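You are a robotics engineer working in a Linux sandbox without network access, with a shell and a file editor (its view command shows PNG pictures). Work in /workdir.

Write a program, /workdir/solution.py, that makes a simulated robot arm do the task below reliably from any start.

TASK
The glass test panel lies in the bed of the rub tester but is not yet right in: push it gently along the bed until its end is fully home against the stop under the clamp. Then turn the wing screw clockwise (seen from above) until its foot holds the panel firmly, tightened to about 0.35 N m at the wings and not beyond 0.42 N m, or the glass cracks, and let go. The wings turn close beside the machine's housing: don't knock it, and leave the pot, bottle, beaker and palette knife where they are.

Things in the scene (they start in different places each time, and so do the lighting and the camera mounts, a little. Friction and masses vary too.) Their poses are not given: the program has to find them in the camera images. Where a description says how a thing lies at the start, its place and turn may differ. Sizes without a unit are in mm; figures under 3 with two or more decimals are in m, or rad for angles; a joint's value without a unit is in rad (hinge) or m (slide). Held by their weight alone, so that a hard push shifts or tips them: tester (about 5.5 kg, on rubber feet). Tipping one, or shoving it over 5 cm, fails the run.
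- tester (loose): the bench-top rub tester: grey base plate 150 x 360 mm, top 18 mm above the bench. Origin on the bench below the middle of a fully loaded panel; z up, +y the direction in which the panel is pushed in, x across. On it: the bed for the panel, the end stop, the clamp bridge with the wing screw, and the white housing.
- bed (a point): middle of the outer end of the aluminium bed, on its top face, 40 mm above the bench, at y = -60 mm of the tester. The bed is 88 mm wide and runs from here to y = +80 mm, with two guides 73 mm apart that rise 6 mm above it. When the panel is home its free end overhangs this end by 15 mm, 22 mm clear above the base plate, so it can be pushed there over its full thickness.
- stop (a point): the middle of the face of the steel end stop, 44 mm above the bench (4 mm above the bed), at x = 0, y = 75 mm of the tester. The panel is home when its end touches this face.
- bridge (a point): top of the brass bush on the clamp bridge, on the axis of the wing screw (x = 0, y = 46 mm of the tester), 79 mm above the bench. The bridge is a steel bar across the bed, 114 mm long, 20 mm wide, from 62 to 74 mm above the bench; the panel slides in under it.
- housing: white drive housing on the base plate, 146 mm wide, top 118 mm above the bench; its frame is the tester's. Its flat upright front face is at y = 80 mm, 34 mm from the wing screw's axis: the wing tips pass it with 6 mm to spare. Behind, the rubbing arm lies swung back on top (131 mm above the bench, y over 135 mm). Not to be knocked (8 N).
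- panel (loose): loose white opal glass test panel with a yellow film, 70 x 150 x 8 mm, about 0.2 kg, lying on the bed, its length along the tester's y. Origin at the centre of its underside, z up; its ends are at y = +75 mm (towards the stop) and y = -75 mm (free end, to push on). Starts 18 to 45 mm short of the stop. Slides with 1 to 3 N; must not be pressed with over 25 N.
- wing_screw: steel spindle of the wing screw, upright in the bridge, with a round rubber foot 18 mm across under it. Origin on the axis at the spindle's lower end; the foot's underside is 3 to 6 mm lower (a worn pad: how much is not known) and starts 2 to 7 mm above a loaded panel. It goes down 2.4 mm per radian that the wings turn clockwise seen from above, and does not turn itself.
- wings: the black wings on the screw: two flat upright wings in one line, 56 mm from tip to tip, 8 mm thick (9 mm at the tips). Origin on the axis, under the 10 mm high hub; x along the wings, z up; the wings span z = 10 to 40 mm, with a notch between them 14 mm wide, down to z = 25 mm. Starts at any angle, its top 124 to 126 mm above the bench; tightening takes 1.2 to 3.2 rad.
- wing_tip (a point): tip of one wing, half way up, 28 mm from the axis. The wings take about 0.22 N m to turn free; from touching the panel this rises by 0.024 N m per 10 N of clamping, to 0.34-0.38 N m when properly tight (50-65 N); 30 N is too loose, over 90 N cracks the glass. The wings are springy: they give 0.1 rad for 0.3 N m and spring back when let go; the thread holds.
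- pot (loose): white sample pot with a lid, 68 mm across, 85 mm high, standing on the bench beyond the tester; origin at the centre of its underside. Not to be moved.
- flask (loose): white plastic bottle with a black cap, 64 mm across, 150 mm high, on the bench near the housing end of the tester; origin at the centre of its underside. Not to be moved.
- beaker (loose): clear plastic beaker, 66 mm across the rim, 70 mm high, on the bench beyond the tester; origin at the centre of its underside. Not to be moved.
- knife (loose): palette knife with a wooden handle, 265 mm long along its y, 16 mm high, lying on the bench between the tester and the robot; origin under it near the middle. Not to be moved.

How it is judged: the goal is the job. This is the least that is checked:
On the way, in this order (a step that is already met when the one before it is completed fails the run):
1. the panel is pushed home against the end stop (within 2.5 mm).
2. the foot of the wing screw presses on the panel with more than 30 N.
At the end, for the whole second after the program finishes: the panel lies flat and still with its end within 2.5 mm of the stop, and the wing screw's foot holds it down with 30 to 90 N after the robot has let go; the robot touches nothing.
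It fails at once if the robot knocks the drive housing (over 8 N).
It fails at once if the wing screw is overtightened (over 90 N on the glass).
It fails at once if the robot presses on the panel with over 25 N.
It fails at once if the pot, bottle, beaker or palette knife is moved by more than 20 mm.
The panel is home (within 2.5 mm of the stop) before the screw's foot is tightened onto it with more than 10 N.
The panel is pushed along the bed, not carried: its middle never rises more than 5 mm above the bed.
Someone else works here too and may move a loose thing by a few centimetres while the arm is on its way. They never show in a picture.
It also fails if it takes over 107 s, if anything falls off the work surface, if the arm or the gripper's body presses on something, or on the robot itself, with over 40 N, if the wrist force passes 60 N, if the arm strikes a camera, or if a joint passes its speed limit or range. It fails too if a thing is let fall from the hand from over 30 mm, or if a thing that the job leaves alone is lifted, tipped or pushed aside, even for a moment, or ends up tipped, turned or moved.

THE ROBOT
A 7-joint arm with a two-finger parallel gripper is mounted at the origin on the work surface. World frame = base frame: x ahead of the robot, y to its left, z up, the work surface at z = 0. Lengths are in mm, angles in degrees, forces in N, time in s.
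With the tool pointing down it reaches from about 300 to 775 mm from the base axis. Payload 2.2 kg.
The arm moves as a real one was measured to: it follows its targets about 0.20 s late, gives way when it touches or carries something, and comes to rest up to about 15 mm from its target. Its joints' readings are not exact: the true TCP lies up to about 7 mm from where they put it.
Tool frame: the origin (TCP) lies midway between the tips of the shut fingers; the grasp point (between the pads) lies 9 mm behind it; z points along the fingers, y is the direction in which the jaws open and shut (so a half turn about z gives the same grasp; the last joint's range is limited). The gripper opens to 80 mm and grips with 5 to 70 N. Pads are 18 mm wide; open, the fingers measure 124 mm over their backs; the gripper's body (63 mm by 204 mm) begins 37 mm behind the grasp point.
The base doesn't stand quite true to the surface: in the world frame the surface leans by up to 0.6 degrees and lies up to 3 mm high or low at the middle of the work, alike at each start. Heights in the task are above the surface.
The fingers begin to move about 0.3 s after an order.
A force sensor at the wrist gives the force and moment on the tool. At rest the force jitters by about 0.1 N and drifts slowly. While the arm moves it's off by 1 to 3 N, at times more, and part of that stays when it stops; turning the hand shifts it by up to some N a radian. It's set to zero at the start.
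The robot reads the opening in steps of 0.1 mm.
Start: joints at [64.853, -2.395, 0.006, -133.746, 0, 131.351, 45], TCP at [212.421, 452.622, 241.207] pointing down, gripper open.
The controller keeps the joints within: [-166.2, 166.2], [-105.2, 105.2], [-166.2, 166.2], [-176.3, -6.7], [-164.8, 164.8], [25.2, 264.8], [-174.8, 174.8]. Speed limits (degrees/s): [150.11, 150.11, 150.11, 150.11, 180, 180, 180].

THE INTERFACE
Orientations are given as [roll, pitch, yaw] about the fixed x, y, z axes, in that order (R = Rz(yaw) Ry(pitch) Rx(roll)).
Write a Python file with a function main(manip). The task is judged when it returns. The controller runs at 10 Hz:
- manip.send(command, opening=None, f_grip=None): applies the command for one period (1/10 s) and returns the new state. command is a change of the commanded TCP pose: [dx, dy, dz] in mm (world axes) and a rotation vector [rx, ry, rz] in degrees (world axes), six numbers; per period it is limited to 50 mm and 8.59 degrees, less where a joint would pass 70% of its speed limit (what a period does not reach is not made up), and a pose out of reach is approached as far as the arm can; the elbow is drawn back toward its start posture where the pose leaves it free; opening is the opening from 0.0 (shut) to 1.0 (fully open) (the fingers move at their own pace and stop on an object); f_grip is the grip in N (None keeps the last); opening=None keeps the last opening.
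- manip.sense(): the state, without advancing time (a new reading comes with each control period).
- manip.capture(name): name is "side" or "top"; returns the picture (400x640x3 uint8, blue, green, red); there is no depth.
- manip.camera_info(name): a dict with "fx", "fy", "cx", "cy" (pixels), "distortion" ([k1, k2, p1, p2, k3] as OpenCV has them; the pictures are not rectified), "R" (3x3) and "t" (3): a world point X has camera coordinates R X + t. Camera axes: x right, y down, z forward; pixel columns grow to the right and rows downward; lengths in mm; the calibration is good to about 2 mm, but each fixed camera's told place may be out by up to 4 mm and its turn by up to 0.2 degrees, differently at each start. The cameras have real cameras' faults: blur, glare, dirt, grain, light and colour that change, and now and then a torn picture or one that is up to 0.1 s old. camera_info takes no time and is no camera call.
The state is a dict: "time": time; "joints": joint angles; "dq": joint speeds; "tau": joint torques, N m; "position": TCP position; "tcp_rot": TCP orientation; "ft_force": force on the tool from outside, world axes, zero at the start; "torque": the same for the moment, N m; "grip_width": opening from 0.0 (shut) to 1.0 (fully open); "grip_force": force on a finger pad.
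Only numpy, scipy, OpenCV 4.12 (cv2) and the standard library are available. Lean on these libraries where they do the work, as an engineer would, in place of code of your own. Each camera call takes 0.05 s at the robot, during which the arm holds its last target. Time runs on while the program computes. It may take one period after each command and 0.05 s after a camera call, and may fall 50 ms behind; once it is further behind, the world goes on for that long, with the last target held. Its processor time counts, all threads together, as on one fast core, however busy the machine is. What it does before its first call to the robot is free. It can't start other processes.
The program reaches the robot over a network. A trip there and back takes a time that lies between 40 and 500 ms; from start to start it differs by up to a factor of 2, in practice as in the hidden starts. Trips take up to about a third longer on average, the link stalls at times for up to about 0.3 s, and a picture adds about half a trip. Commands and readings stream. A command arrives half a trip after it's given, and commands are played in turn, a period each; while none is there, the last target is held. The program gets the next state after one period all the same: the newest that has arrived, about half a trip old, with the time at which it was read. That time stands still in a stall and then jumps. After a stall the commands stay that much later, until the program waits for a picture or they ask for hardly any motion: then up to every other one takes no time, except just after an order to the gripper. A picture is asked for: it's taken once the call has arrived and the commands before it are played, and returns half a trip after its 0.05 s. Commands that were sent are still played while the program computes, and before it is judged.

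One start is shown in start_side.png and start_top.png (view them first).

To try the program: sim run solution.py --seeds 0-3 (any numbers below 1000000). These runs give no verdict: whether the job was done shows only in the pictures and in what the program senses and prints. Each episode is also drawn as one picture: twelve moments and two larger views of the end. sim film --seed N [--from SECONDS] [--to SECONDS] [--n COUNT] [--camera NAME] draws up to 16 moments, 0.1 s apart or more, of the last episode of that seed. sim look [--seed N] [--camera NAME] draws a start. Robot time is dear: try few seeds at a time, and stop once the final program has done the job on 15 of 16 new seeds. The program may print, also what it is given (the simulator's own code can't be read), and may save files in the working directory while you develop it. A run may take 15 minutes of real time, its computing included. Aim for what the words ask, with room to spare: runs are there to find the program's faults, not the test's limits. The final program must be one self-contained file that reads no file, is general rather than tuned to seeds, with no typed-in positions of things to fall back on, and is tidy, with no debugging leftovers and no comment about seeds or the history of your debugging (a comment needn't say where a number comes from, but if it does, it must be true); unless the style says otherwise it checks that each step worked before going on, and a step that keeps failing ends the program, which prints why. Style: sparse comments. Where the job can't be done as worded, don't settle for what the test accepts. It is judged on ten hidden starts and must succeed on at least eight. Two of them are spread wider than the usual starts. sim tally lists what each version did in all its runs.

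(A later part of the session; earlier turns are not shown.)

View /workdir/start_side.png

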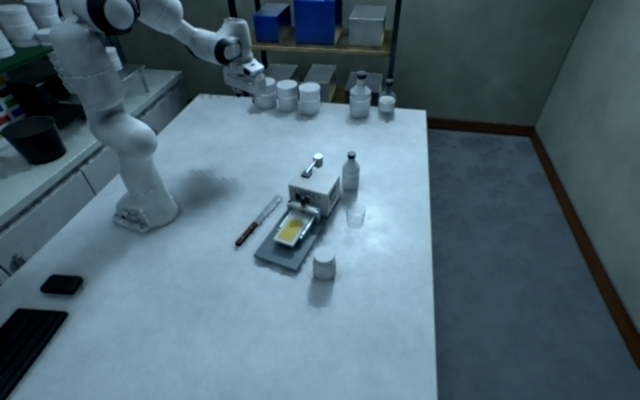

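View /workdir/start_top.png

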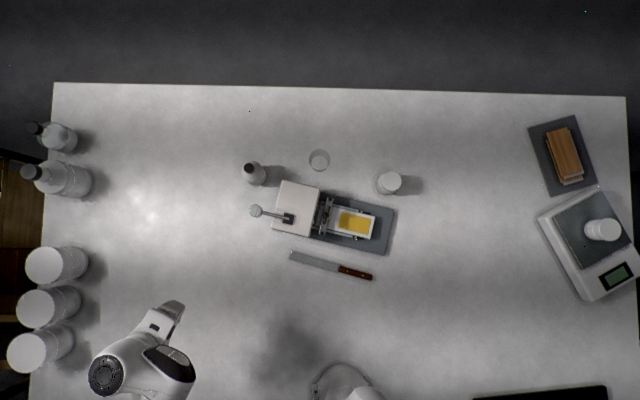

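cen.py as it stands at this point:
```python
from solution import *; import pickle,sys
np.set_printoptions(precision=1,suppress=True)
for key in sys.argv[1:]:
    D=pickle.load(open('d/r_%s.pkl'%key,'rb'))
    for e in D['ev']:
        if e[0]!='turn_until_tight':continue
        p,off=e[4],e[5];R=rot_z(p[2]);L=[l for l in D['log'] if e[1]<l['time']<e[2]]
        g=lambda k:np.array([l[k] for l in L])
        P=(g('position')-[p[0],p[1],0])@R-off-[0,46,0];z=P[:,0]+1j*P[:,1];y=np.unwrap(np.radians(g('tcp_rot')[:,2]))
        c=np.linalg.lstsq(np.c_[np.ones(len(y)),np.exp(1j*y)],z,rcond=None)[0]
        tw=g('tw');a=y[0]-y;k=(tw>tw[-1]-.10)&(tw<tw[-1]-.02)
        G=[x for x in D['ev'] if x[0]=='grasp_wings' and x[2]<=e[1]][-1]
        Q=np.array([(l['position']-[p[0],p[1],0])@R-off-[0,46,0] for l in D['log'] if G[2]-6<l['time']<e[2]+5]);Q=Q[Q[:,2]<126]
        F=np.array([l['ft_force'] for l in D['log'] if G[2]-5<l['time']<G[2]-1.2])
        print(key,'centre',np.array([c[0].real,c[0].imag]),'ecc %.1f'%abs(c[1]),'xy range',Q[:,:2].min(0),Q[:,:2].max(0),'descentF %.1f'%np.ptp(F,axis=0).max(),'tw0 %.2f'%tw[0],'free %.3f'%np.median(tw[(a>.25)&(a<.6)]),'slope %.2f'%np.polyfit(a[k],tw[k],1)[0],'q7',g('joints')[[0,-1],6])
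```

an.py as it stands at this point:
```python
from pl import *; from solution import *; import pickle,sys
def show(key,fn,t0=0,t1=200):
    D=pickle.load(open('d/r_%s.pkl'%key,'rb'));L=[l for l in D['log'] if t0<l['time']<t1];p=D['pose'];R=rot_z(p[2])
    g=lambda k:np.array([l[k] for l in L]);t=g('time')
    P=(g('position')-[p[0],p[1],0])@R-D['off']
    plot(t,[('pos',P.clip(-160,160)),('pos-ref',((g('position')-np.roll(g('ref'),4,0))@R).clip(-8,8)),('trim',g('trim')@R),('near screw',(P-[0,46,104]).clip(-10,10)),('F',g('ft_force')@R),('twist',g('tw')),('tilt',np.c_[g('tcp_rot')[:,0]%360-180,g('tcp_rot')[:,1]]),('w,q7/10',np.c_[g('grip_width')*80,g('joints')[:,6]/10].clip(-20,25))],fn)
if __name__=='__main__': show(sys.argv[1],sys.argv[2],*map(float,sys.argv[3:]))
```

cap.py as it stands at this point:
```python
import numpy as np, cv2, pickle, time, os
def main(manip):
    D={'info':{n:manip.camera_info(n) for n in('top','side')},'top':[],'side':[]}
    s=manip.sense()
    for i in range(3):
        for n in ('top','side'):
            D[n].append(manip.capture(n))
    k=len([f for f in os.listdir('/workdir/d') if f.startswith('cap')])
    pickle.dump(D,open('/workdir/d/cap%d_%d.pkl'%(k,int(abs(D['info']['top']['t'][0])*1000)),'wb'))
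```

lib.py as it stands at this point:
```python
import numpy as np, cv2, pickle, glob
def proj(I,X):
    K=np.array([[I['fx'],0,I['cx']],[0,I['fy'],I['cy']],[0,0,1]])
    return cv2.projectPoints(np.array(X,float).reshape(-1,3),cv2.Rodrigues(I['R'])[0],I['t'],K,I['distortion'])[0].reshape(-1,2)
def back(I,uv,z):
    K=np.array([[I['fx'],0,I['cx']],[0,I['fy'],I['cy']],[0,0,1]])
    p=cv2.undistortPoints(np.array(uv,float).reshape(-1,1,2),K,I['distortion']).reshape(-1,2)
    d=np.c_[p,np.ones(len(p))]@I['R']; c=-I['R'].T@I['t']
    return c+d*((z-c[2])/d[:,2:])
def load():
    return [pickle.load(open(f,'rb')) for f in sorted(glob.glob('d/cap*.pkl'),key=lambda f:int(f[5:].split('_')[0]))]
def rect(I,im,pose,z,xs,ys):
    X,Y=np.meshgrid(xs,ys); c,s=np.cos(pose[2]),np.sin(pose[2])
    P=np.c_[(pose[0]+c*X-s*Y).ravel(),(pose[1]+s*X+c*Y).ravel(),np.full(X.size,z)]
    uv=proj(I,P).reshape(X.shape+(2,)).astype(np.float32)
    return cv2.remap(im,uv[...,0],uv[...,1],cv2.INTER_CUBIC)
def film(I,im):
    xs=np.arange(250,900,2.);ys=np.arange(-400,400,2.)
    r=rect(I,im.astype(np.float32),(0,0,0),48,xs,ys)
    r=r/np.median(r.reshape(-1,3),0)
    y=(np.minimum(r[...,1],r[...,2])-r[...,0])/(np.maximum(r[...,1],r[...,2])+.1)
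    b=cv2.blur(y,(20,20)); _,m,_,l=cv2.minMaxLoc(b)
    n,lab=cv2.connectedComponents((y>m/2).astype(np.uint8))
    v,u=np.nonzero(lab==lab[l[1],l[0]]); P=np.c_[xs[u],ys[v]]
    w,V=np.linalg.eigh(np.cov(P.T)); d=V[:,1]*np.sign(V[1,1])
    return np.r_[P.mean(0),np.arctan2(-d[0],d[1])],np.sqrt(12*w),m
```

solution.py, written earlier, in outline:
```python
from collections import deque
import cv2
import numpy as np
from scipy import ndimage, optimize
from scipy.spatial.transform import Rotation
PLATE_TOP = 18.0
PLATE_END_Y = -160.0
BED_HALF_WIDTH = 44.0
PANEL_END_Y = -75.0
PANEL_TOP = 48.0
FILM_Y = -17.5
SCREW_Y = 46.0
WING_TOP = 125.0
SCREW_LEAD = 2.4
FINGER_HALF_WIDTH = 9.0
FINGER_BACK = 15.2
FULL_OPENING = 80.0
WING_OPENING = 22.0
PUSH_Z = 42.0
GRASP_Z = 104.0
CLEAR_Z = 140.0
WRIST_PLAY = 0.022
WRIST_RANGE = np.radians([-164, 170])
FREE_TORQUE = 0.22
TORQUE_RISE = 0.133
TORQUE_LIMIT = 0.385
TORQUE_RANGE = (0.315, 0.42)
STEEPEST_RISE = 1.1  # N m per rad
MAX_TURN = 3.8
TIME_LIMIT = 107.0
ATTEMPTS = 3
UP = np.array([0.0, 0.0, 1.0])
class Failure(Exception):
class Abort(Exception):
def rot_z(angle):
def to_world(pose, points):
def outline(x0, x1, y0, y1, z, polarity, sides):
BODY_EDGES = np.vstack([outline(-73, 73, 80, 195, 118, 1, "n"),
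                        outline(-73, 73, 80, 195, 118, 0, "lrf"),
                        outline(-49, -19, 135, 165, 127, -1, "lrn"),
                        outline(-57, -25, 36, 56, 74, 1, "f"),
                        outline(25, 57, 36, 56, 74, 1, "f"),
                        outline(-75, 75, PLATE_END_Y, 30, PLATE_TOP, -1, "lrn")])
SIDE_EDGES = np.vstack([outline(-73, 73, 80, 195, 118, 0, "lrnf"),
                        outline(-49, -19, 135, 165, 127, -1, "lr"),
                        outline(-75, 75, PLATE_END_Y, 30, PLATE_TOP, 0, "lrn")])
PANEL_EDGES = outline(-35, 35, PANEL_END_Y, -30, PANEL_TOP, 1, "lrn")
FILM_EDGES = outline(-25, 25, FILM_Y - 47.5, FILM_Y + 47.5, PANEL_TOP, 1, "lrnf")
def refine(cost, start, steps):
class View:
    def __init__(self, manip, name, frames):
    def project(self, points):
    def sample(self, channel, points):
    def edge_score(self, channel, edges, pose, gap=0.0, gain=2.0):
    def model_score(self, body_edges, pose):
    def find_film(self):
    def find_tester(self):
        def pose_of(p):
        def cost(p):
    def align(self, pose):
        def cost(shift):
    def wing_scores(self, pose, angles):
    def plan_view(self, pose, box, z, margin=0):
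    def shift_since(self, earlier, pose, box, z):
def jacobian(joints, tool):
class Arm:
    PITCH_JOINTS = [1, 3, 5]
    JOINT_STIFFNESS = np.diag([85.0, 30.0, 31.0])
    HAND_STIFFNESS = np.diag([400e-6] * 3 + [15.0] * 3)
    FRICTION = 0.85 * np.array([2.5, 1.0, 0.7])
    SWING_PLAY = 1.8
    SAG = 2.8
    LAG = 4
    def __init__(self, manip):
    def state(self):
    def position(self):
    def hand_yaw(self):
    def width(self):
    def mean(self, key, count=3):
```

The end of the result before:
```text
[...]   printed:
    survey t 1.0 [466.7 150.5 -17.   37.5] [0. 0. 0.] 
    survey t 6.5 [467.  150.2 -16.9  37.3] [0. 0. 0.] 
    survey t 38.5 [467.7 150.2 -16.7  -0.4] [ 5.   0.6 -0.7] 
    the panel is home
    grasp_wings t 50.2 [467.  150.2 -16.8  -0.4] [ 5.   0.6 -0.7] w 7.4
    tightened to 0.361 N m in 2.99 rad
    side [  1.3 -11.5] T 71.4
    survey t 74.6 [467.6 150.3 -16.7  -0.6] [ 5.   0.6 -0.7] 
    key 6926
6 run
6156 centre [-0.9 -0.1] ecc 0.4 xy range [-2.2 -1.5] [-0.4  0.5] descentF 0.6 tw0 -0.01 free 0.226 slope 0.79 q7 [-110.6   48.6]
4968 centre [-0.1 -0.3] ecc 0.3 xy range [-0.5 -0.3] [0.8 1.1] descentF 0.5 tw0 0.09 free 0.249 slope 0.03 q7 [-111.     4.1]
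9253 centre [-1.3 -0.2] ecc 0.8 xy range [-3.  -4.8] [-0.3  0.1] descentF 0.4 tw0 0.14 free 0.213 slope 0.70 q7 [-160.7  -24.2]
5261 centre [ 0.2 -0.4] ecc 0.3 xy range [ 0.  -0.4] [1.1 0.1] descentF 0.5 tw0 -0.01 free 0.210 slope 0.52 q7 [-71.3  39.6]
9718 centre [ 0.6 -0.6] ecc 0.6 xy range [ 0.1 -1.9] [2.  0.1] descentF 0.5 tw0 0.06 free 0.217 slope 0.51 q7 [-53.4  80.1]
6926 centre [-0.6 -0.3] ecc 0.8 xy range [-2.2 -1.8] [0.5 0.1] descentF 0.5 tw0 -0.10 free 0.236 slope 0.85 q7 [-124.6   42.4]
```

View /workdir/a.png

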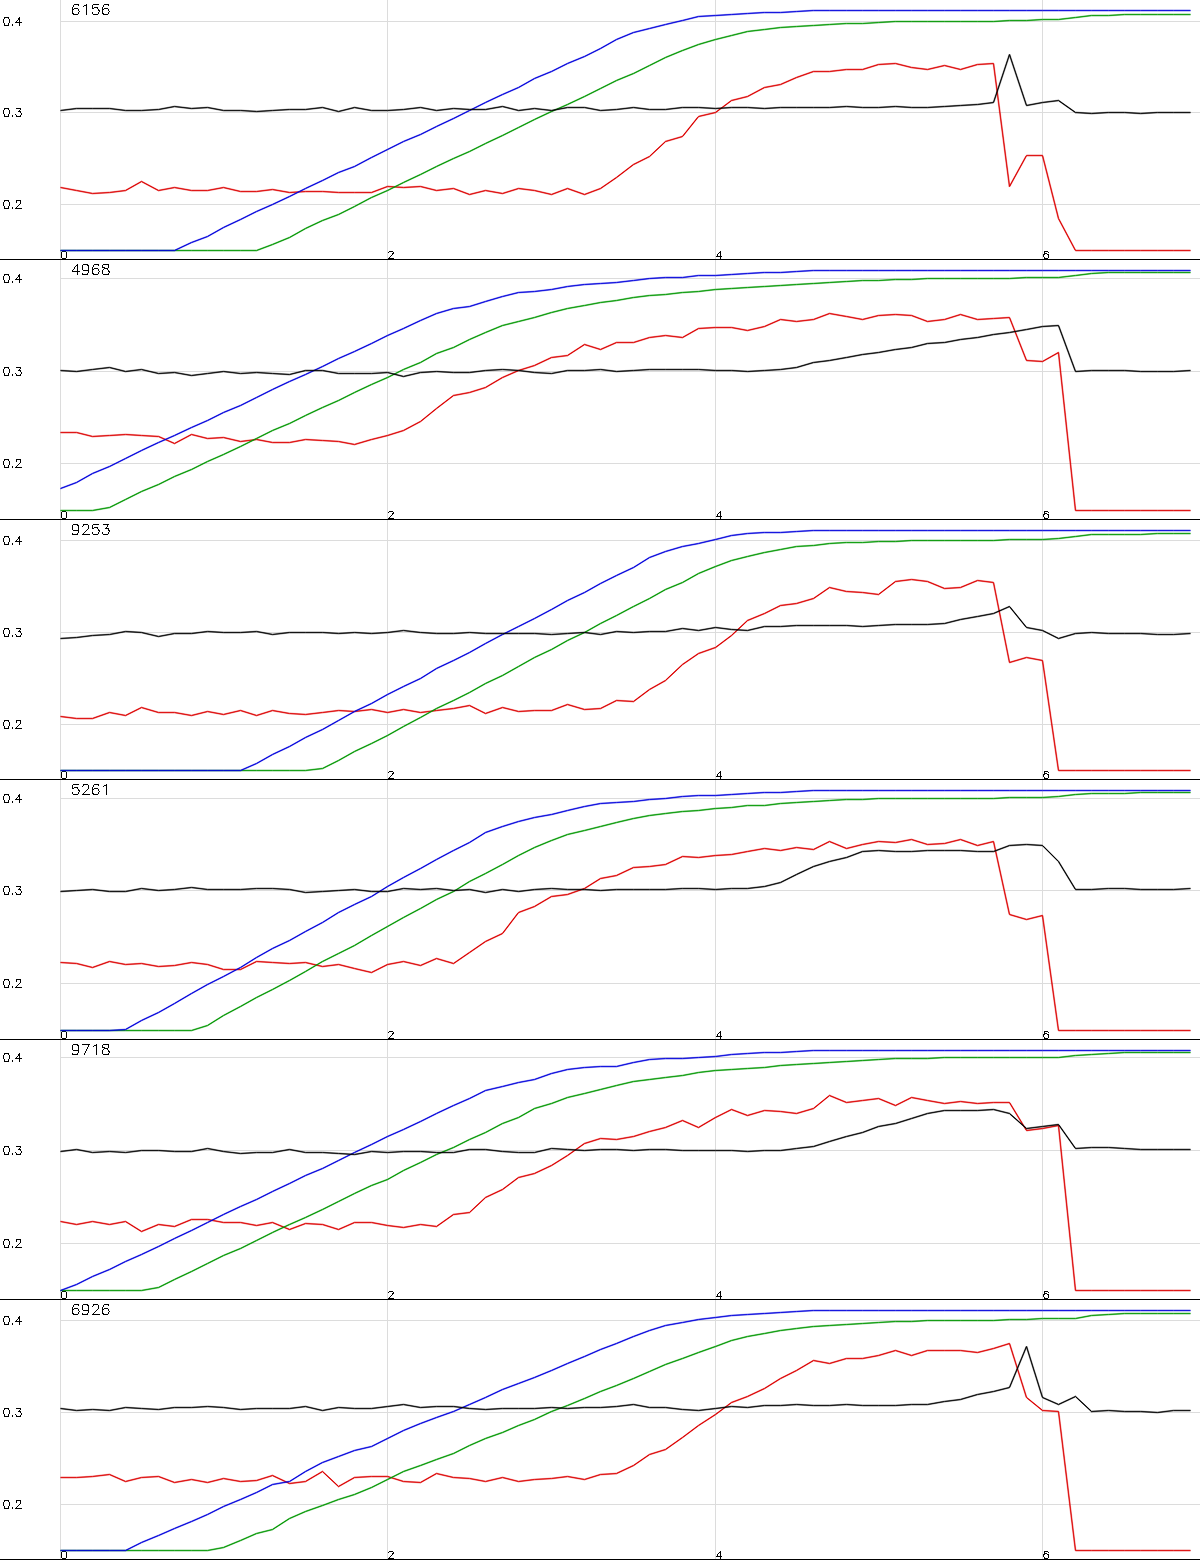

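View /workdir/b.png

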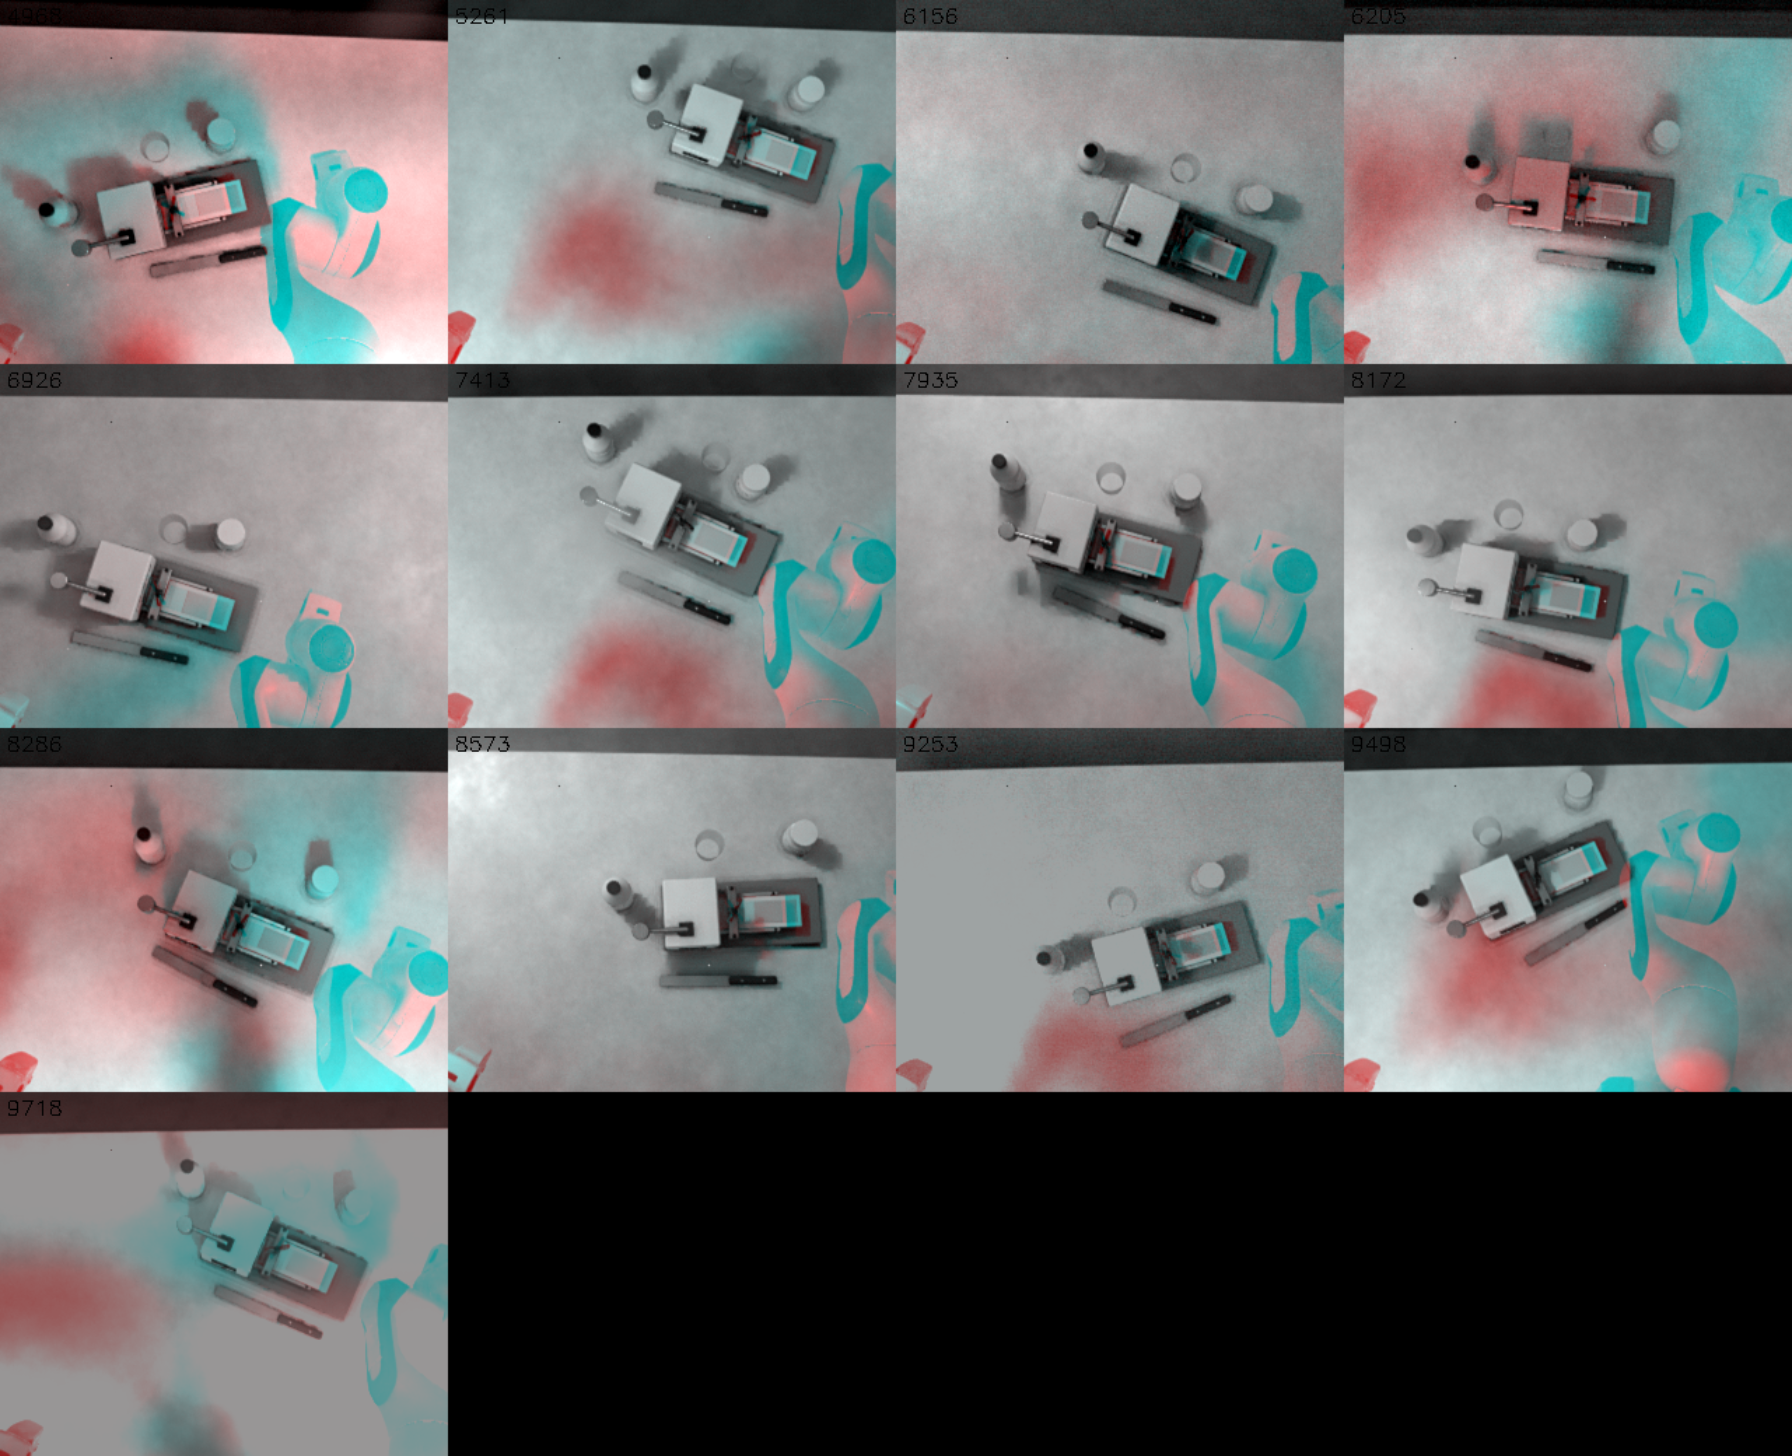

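```bash
cd /workdir; cat > inj.py <<'E'

_m2=main
def main(m):
    key=int(abs(m.camera_info('top')['t'][0])*100)
    if key in(6156,5261):
        f=Job.turn_until_tight;n=[0]
        def g(s,z):
            n[0]+=1;old=WRIST_RANGE[1]
            if n[0]==1: WRIST_RANGE[1]=np.radians(46 if key==6156 else 0)
            r=f(s,z);WRIST_RANGE[1]=old;return r
        Job.turn_until_tight=g
    if key==9718:
        f=Job.find_wings;n=[0]
        def find_wings(s):
            f(s);n[0]+=1
            if n[0]==1:s.wing_angle+=1.2
        Job.find_wings=find_wings
    if key==9253:
        f=View.__init__;n=[0]
        def g(s,mm,name,fr):
            f(s,mm,name,fr);n[0]+=1
            if n[0]==3:
                s.grey=np.roll(s.grey,(6,8),(0,1));s.yellow=np.roll(s.yellow,(6,8),(0,1))
        View.__init__=g
    _m2(m)
E
cat solution.py wrap.py inj.py > dev.py; sim run dev.py --seeds 2,10,11,9 | grep -v drawn | tee o.txt; K=$(awk '/key/{print $2}' o.txt); python3 cen.py $K; python3 an.py 6156 a.png 45 110
cat > off2.py <<'E'
from solution import *; import pickle,glob
class M:
    def __init__(s,D,ims): s.D=D;s.ims=list(ims)
    def camera_info(s,n): return s.D['info'][n]
    def capture(s,n): return s.ims.pop(0)
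for f in sorted(glob.glob('d/r_*')):
    D=pickle.load(open(f,'rb'));I=[i for n,t,i in D['im'] if n=='top'];S=[i for n,t,i in D['im'] if n=='side']
    if len(S)<4: continue
    a=View(M(D,I[3:6]),'top',3);p=a.find_tester();o=[]
    u=a.project(to_world(p,[0,0,50]))
    for dx,dy,r in((0,0,0),(7,0,0),(0,-10,5),(-9,6,-8)):
        A=cv2.getRotationMatrix2D(tuple(u),r,1);A[:,2]+=dx,dy
        o.append(round(View(M(D,[cv2.warpAffine(I[6],A,(640,400))]),'top',1).shift_since(a,p,(-80,80,60,200),118.)))
    sd=View(M(D,S[:3]),'side',3);p0=View(M(D,I[:3]),'top',3).find_tester();al=sd.align(p0)
    try: fm=View(M(D,S[3:4]),'side',1).find_film();e=round(np.linalg.norm(fm[:2]-(al-p0)[:2]-to_world(p,[0,FILM_Y,0])[:2]),1)
    except Failure: e=None
    print(f,o,e,round(a.model_score(BODY_EDGES,p)))
E
python3 off2.py
```

View /workdir/a.png

```text
seed 2: ran (90.37 s, 0.47 s of it while the program computed)
  peaks (forces smoothed over 0.04 s; joint_speed as a share of its limit): {'wrist_N': 8.64, 'joint_speed': 0.43}
  printed:
    survey t 0.9 [ 446.5 -121.3  -21.3   25.5] [0. 0. 0.] 
    survey t 7.4 [ 446.3 -121.7  -21.3   24.9] [0. 0. 0.] 
    survey t 36.6 [ 446.5 -121.8  -21.3   -1.2] [-0.2 -2.8 -1.3] 
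    the panel is home
    grasp_wings t 48.2 [ 446.3 -121.7  -21.3   -1.2] [-0.2 -2.8 -1.3] w 7.4
    taking a new grip at 0.295 N m
    grasp_wings t 79.6 [ 446.3 -121.7  -21.3   -1.2] [-0.2 -2.8 -1.3] w 7.5
    tightened to 0.368 N m in 2.88 rad
    side [ 3.1 -1.3] T 85.7
    survey t 89.0 [ 446.6 -121.7  -21.3   -0.8] [-0.2 -2.8 -1.3] 
    key 6156
seed 10: ran (81.45 s, 0.48 s of it while the program computed)
  peaks (forces smoothed over 0.04 s; joint_speed as a share of its limit): {'wrist_N': 6.5, 'joint_speed': 0.49}
  printed:
    survey t 0.8 [ 646.4 -151.8  -17.4   40.7] [0. 0. 0.] 
    survey t 7.3 [ 646.4 -152.   -17.4   40.5] [0. 0. 0.] 
    survey t 37.0 [ 646.2 -152.   -17.4   -0.6] [ 5.7 -0.5  0.4] 
    the panel is home
    grasp_wings t 48.6 [ 646.4 -152.   -17.4   -0.6] [ 5.7 -0.5  0.4] w 7.3
    taking a new grip at 0.219 N m
    grasp_wings t 66.8 [ 646.4 -152.   -17.4   -0.6] [ 5.7 -0.5  0.4] w 7.4
    tightened to 0.351 N m in 2.05 rad
    side [-0.6  3.1] T 77.2
    survey t 80.1 [ 646.2 -151.9  -17.4   -0.8] [ 5.7 -0.5  0.4] 
    key 5261
seed 11: ran (91.63 s, 0.62 s of it while the program computed)
  peaks (forces smoothed over 0.04 s; joint_speed as a share of its limit): {'wrist_N': 7.15, 'joint_speed': 0.5}
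  printed:
    survey t 0.9 [613.2 -78.7 -23.6  19.4] [0. 0. 0.] 
    survey t 7.2 [613.1 -78.3 -23.5  20. ] [0. 0. 0.] 
    survey t 36.5 [613.  -78.1 -23.5   0. ] [9.6 2.  0.1] 
    the panel is home
    tighten, attempt 1: the fingers were stopped above the wings
    survey t 51.5 [613.6 -78.7 -23.5  -0.3] [9.6 2.  0.1] 
    grasp_wings t 66.7 [613.6 -78.7 -23.5  -0.3] [9.6 2.  0.1] w 7.4
    tightened to 0.350 N m in 2.41 rad
    side [ 5.5 -3.3] T 86.6
    survey t 90.2 [613.  -78.  -23.5   0.1] [9.6 2.  0.1] 
    key 9718
seed 9: ran (73.22 s, 0.5 s of it while the program computed)
  peaks (forces smoothed over 0.04 s; joint_speed as a share of its limit): {'wrist_N': 6.83, 'joint_speed': 0.37}
  printed:
    survey t 0.8 [503.7 -81.7  14.1  20.9] [0. 0. 0.] 
    survey t 7.0 [ 483.3 -105.    14.4   21.4] [0. 0. 0.] 
    seat_panel, attempt 1: the tester has been moved by 28 mm
    survey t 12.3 [502.8 -82.3  14.8  20.4] [-2.6 -1.   0. ] 
    survey t 40.6 [502.7 -82.4  14.8  -0.5] [-1.4 -2.9 -0.3] 
    the panel is home
    grasp_wings t 52.3 [502.8 -82.3  14.8  -0.5] [-1.4 -2.9 -0.3] w 7.3
    tightened to 0.350 N m in 2.47 rad
    side [-6.5 -2.4] T 69.0
    survey t 71.8 [502.7 -82.5  14.8  -0.2] [-1.4 -2.9 -0.3] 
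    key 9253
4 run
6156 centre [-0.9 -0.1] ecc 0.6 xy range [-2.6 -2. ] [-0.3  0.6] descentF 0.5 tw0 -0.02 free 0.224 slope -0.00 q7 [-110.6   44.9]
6156 centre [-2.7 -0.6] ecc 2.5 xy range [-0.5 -2.5] [1.3 0.2] descentF 0.6 tw0 0.28 free nan slope 1.24 q7 [-132.9 -128.7]
5261 centre [ 0.3 -0.4] ecc 0.2 xy range [ 0.  -0.3] [1.2 0.8] descentF 0.4 tw0 0.00 free 0.209 slope 1.26 q7 [-71.3  -0.5]
5261 centre [ 0.3 -0.6] ecc 0.2 xy range [-0.4 -1.5] [0.7 0.1] descentF 0.4 tw0 0.18 free 0.225 slope 0.46 q7 [ 1.4 41.6]
9718 centre [-0.1 -0.5] ecc 0.1 xy range [-0.2 -2.3] [ 0.7 -0. ] descentF 0.6 tw0 0.07 free 0.217 slope 0.53 q7 [-56.1  80.3]
9253 centre [-0.1 -0.2] ecc 0.3 xy range [-0.5 -1.2] [1.4 0.5] descentF 0.4 tw0 0.12 free 0.213 slope 0.71 q7 [-161.6  -24.5]
d/r_4968.pkl [0, 20, 18, 34] 8.7 167
d/r_5261.pkl [0, 21, 19, 19] 3.1 168
d/r_6156.pkl [0, 22, 19, 21] 0.6 185
d/r_6205.pkl [0, 20, 16, 26] 9.0 156
d/r_6926.pkl [0, 21, 15, 22] 9.6 142
d/r_7935.pkl [0, 21, 15, 22] 8.3 141
d/r_8172.pkl [0, 20, 16, 24] 7.0 142
d/r_8286.pkl [0, 22, 17, 20] 8.8 136
d/r_8573.pkl [0, 20, 18, 28] 12.4 151
d/r_9253.pkl [0, 21, 19, 34] 0.7 133
d/r_9718.pkl [0, 20, 20, 21] 4.8 96
numpy/_core/fromnumeric.py:3860: RuntimeWarning: Mean of empty slice.
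  return _methods._mean(a, axis=axis, dtype=dtype,
numpy/_core/_methods.py:144: RuntimeWarning: invalid value encountered in scalar divide
  ret = ret.dtype.type(ret / rcount)
/workdir/cen.py:15: RankWarning: Polyfit may be poorly conditioned
  print(key,'centre',np.array([c[0].real,c[0].imag]),'ecc %.1f'%abs(c[1]),'xy range',Q[:,:2].min(0),Q[:,:2].max(0),'descentF %.1f'%np.ptp(F,axis=0).max(),'tw0 %.2f'%tw[0],'free %.3f'%np.median(tw[(a>.25)&(a<.6)]),'slope %.2f'%np.polyfit(a[k],tw[k],1)[0],'q7',g('joints')[[0,-1],6])
```

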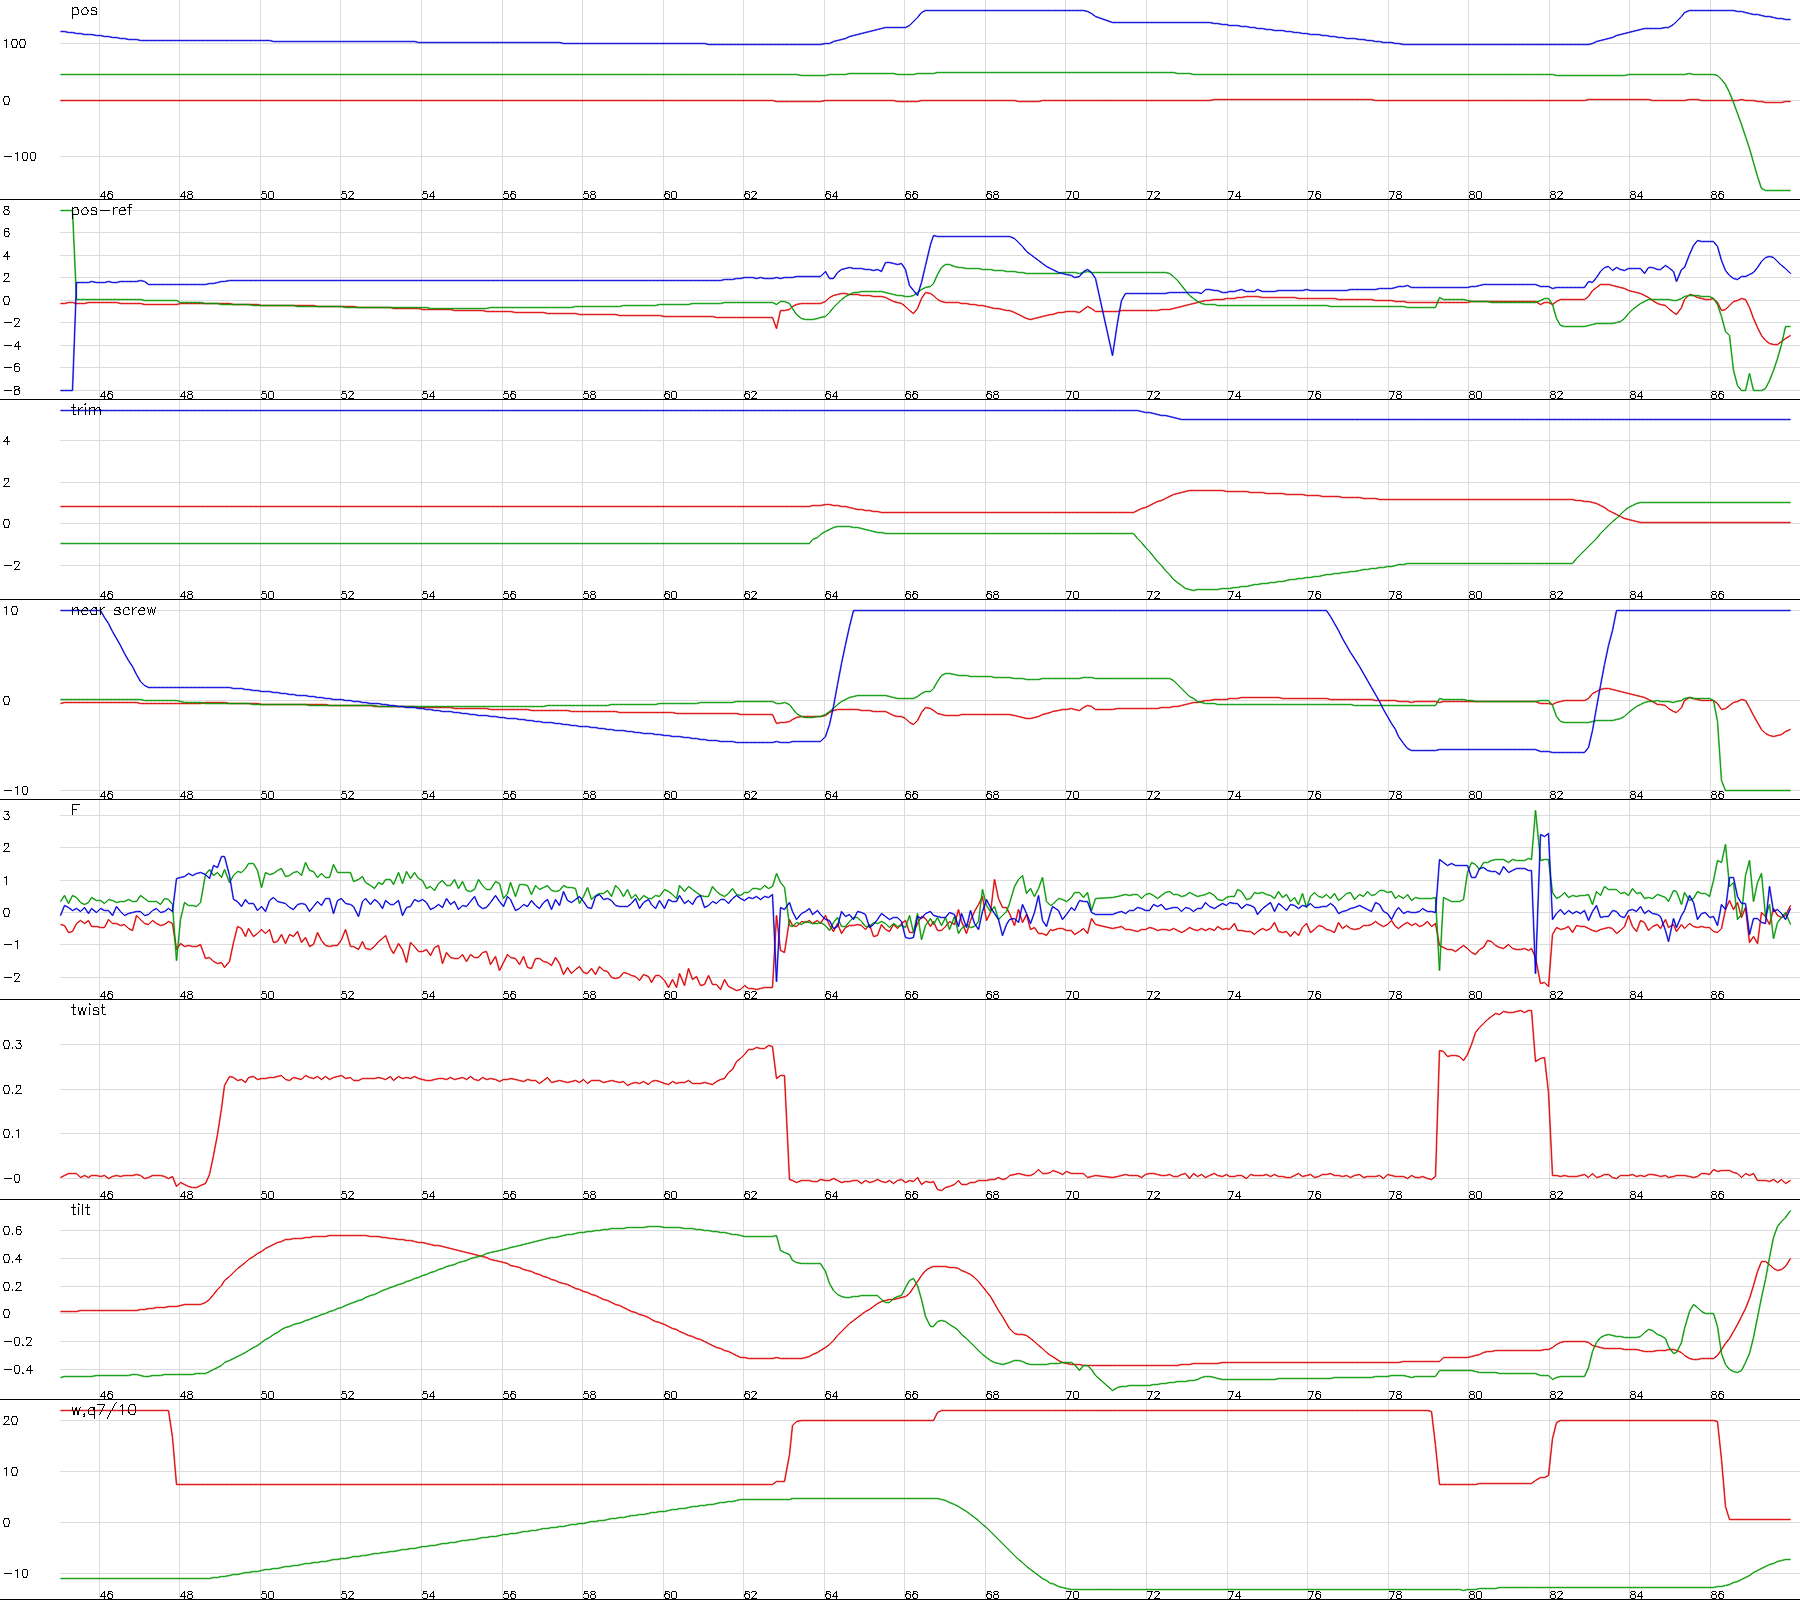

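```bash
cd /workdir; sim run cap.py --seeds 100-131 | grep -c ran; cat > off3.py <<'E'
from solution import *; import pickle,glob
np.set_printoptions(precision=1,suppress=True)
class M:
    def __init__(s,D,ims): s.D=D;s.ims=list(ims)
    def camera_info(s,n): return s.D['info'][n]
    def capture(s,n): return s.ims.pop(0)
for f in sorted(glob.glob('d/r_*')):
    D=pickle.load(open(f,'rb'));I=[i for n,t,i in D['im'] if n=='top'];S=[i for n,t,i in D['im'] if n=='side']
    if len(S)<4: continue
    sd=View(M(D,S[:3]),'side',3);p0=View(M(D,I[:3]),'top',3).find_tester();al=sd.align(p0);v=View(M(D,S[3:4]),'side',1)
    print(f,sd.find_film()[:2]-to_world(al,[0,FILM_Y-p0[3],0])[:2],v.find_film()[:2]-to_world(al,[0,FILM_Y,0])[:2],(v.align(al*[1,1,1,0])-al)[:2])
from lib import load
T=[];A=np.radians(np.arange(0,180,3))
for D in load()[16:]:
    V=[View(M(D,D[n]),n,3) for n in('top','side')]
    try:p=V[0].find_tester()
    except Failure as e: print(e);cv2.imwrite('fail%d.png'%len(T),D['top'][0]);continue
    P=[p,V[1].align(p)];S=[v.wing_scores(p,A) for v,p in zip(V,P)];a=A[np.argmax(S[0]+S[1])]
    print(len(T),p*[1,1,57.3,1],(P[1]-P[0])[:2],round(V[0].model_score(BODY_EDGES,p)),[3*int(s.argmax()) for s in S],round(np.degrees(a)),'%.1f'%np.ptp(S[0]+S[1]))
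    r=[]
    for v,p,s,n in zip(V,P,S,('top','side')):
        c=np.round(v.project(to_world(p,[0,46,110]))).astype(int)-20
        im=np.median(D[n],0)[c[1]:c[1]+40,c[0]:c[0]+40];im=cv2.resize(255*(im/im.max())**.7,None,fx=6,fy=6,interpolation=cv2.INTER_CUBIC).clip(0,255).astype(np.uint8)
        for x in(-28,28):
            q=(v.project(to_world(p,np.array([x,0,125])@rot_z(a).T+[0,46,0]))-c+.5)*6
            cv2.circle(im,tuple(map(int,q)),2,(0,0,255),-1)
        cv2.polylines(im,[np.c_[np.arange(60)*4,238-s*15].astype(np.int32)],False,(0,255,0));r.append(im)
    T.append(np.hstack(r))
while len(T)%4:T.append(T[0]*0)
cv2.imwrite('a.png',np.vstack([np.hstack(T[i:i+4]) for i in range(0,len(T),4)]))
E
python3 off3.py
```

View /workdir/a.png

```text
32
d/r_4968.pkl [-1.8  6.6] [-2.5  9.3] [0.2 0.3]
d/r_5261.pkl [ 0.2 -0.7] [-0.1  2.9] [-1.2  0.7]
d/r_6156.pkl [-1.2 -0.5] [0.2 0.1] [ 1.7 -4.9]
d/r_6205.pkl [-1.   7.3] [-1.6  9.1] [-0.3  0.2]
d/r_6926.pkl [-1.8  8.3] [-1.3  9.2] [0.5 0.6]
d/r_7935.pkl [-2.1  1.9] [0.7 8.3] [0.7 0.7]
d/r_8172.pkl [-3.1  0.6] [0.3 6.8] [-2.3 -4.2]
d/r_8286.pkl [0.4 4. ] [1.2 9. ] [-0.8  0.9]
d/r_8573.pkl [-0.4  1.5] [-0.9 12.1] [-0.   0.4]
d/r_9253.pkl [-0.6 -1.4] [-0.6 -1.2] [-3.7 -0.2]
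d/r_9718.pkl [-0.1  4.1] [0.1 5.2] [-0.3  0.2]
0 [504.5  31.8 -22.4  27.6] [0.2 0.5] 167 [12, 174] 9 5.2
1 [483.5 -66.9  19.3  41.5] [-6.1 -4.3] 134 [108, 111] 111 5.6
2 [525.9  18.2 -10.4  31. ] [  2.8 -18.4] 149 [90, 96] 93 7.9
3 [685.1 -98.5   5.5  19.9] [  0.1 -13.1] 161 [3, 3] 3 10.7
4 [ 520.2 -130.3   -1.    40.5] [ 8.4 -4.8] 176 [27, 18] 27 8.1
5 [559.3 -19.8 -19.   23.3] [ 0.9 -8. ] 183 [96, 99] 99 14.7
6 [ 594.  -107.1   13.1   43.3] [-0.7 -1.9] 154 [45, 57] 48 10.5
7 [609.7  57.9   0.3  39.5] [ -2.8 -12.1] 136 [30, 39] 33 4.7
8 [631.9   8.4  -8.   39.1] [1.3 2. ] 158 [114, 111] 111 5.8
9 [544.4  89.6  -8.1  42. ] [6.6 1.7] 123 [21, 18] 18 9.2
10 [487.2  70.3   0.1  20.4] [ 12.4 -11.5] 150 [3, 162] 177 7.6
11 [515.3  11.1   8.6  41.7] [ 5.7 -4.9] 188 [105, 105] 105 9.9
12 [635.6 -24.6   7.   17.7] [-3.3 -7.9] 133 [174, 0] 174 11.3
13 [532.3 103.3 -25.9  30.3] [  6.7 -11.5] 140 [171, 162] 165 6.2
14 [648.8  30.   10.6  26.5] [7.  7.9] 182 [177, 177] 177 4.5
15 [673.5 -49.3  16.6  41.5] [  2.5 -14. ] 100 [63, 66] 66 3.6
16 [655.6 -96.1  -7.4  36.8] [  9.8 -12.6] 155 [99, 96] 99 11.5
17 [481.1 185.4  23.4  28.1] [ 5.6 -6.2] 99 [147, 135] 147 6.5
18 [632.8  31.4 -13.4  42.3] [ 6.5 -3.5] 108 [69, 165] 165 4.1
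19 [632.6  67.1 -17.7  43.8] [ 3.4 -9.4] 157 [6, 9] 6 3.7
20 [517.9 -23.    3.6  24.2] [ 7.  -0.2] 182 [15, 9] 12 9.5
21 [ 566.1 -194.7    8.4   30. ] [ -1.  -10.2] 149 [0, 162] 0 8.7
22 [652.9   8.3 -15.4  29.8] [12.3 -6.4] 145 [135, 126] 129 6.1
23 [607.8   4.1 -15.7  22.4] [ 4.4 -8.3] 120 [168, 162] 165 1.5
24 [664.7  33.6  13.3  18.9] [-7.2 -6.3] 163 [105, 105] 105 9.5
25 [611.3  84.6 -16.1  23.4] [ 4.6 -1.3] 128 [42, 24] 39 5.1
26 [444.5 144.6  24.3  41.6] [ 1.2 -9.3] 127 [159, 156] 156 5.2
27 [ 527.7 -118.6   20.6   29.8] [ 0.5 -1.8] 146 [33, 39] 36 7.2
28 [548.3  85.3  -4.   28.5] [ -2.6 -12.9] 145 [9, 171] 9 9.3
29 [ 517.  -163.8   -3.8   33.1] [  4.9 -10.9] 157 [102, 102] 102 6.3
30 [468.7 -85.2  21.6  23.5] [  2.  -14.2] 141 [72, 78] 75 6.5
31 [640.6 -86.8 -17.   16.8] [ 2.2 -5.5] 153 [30, 36] 33 10.5
```

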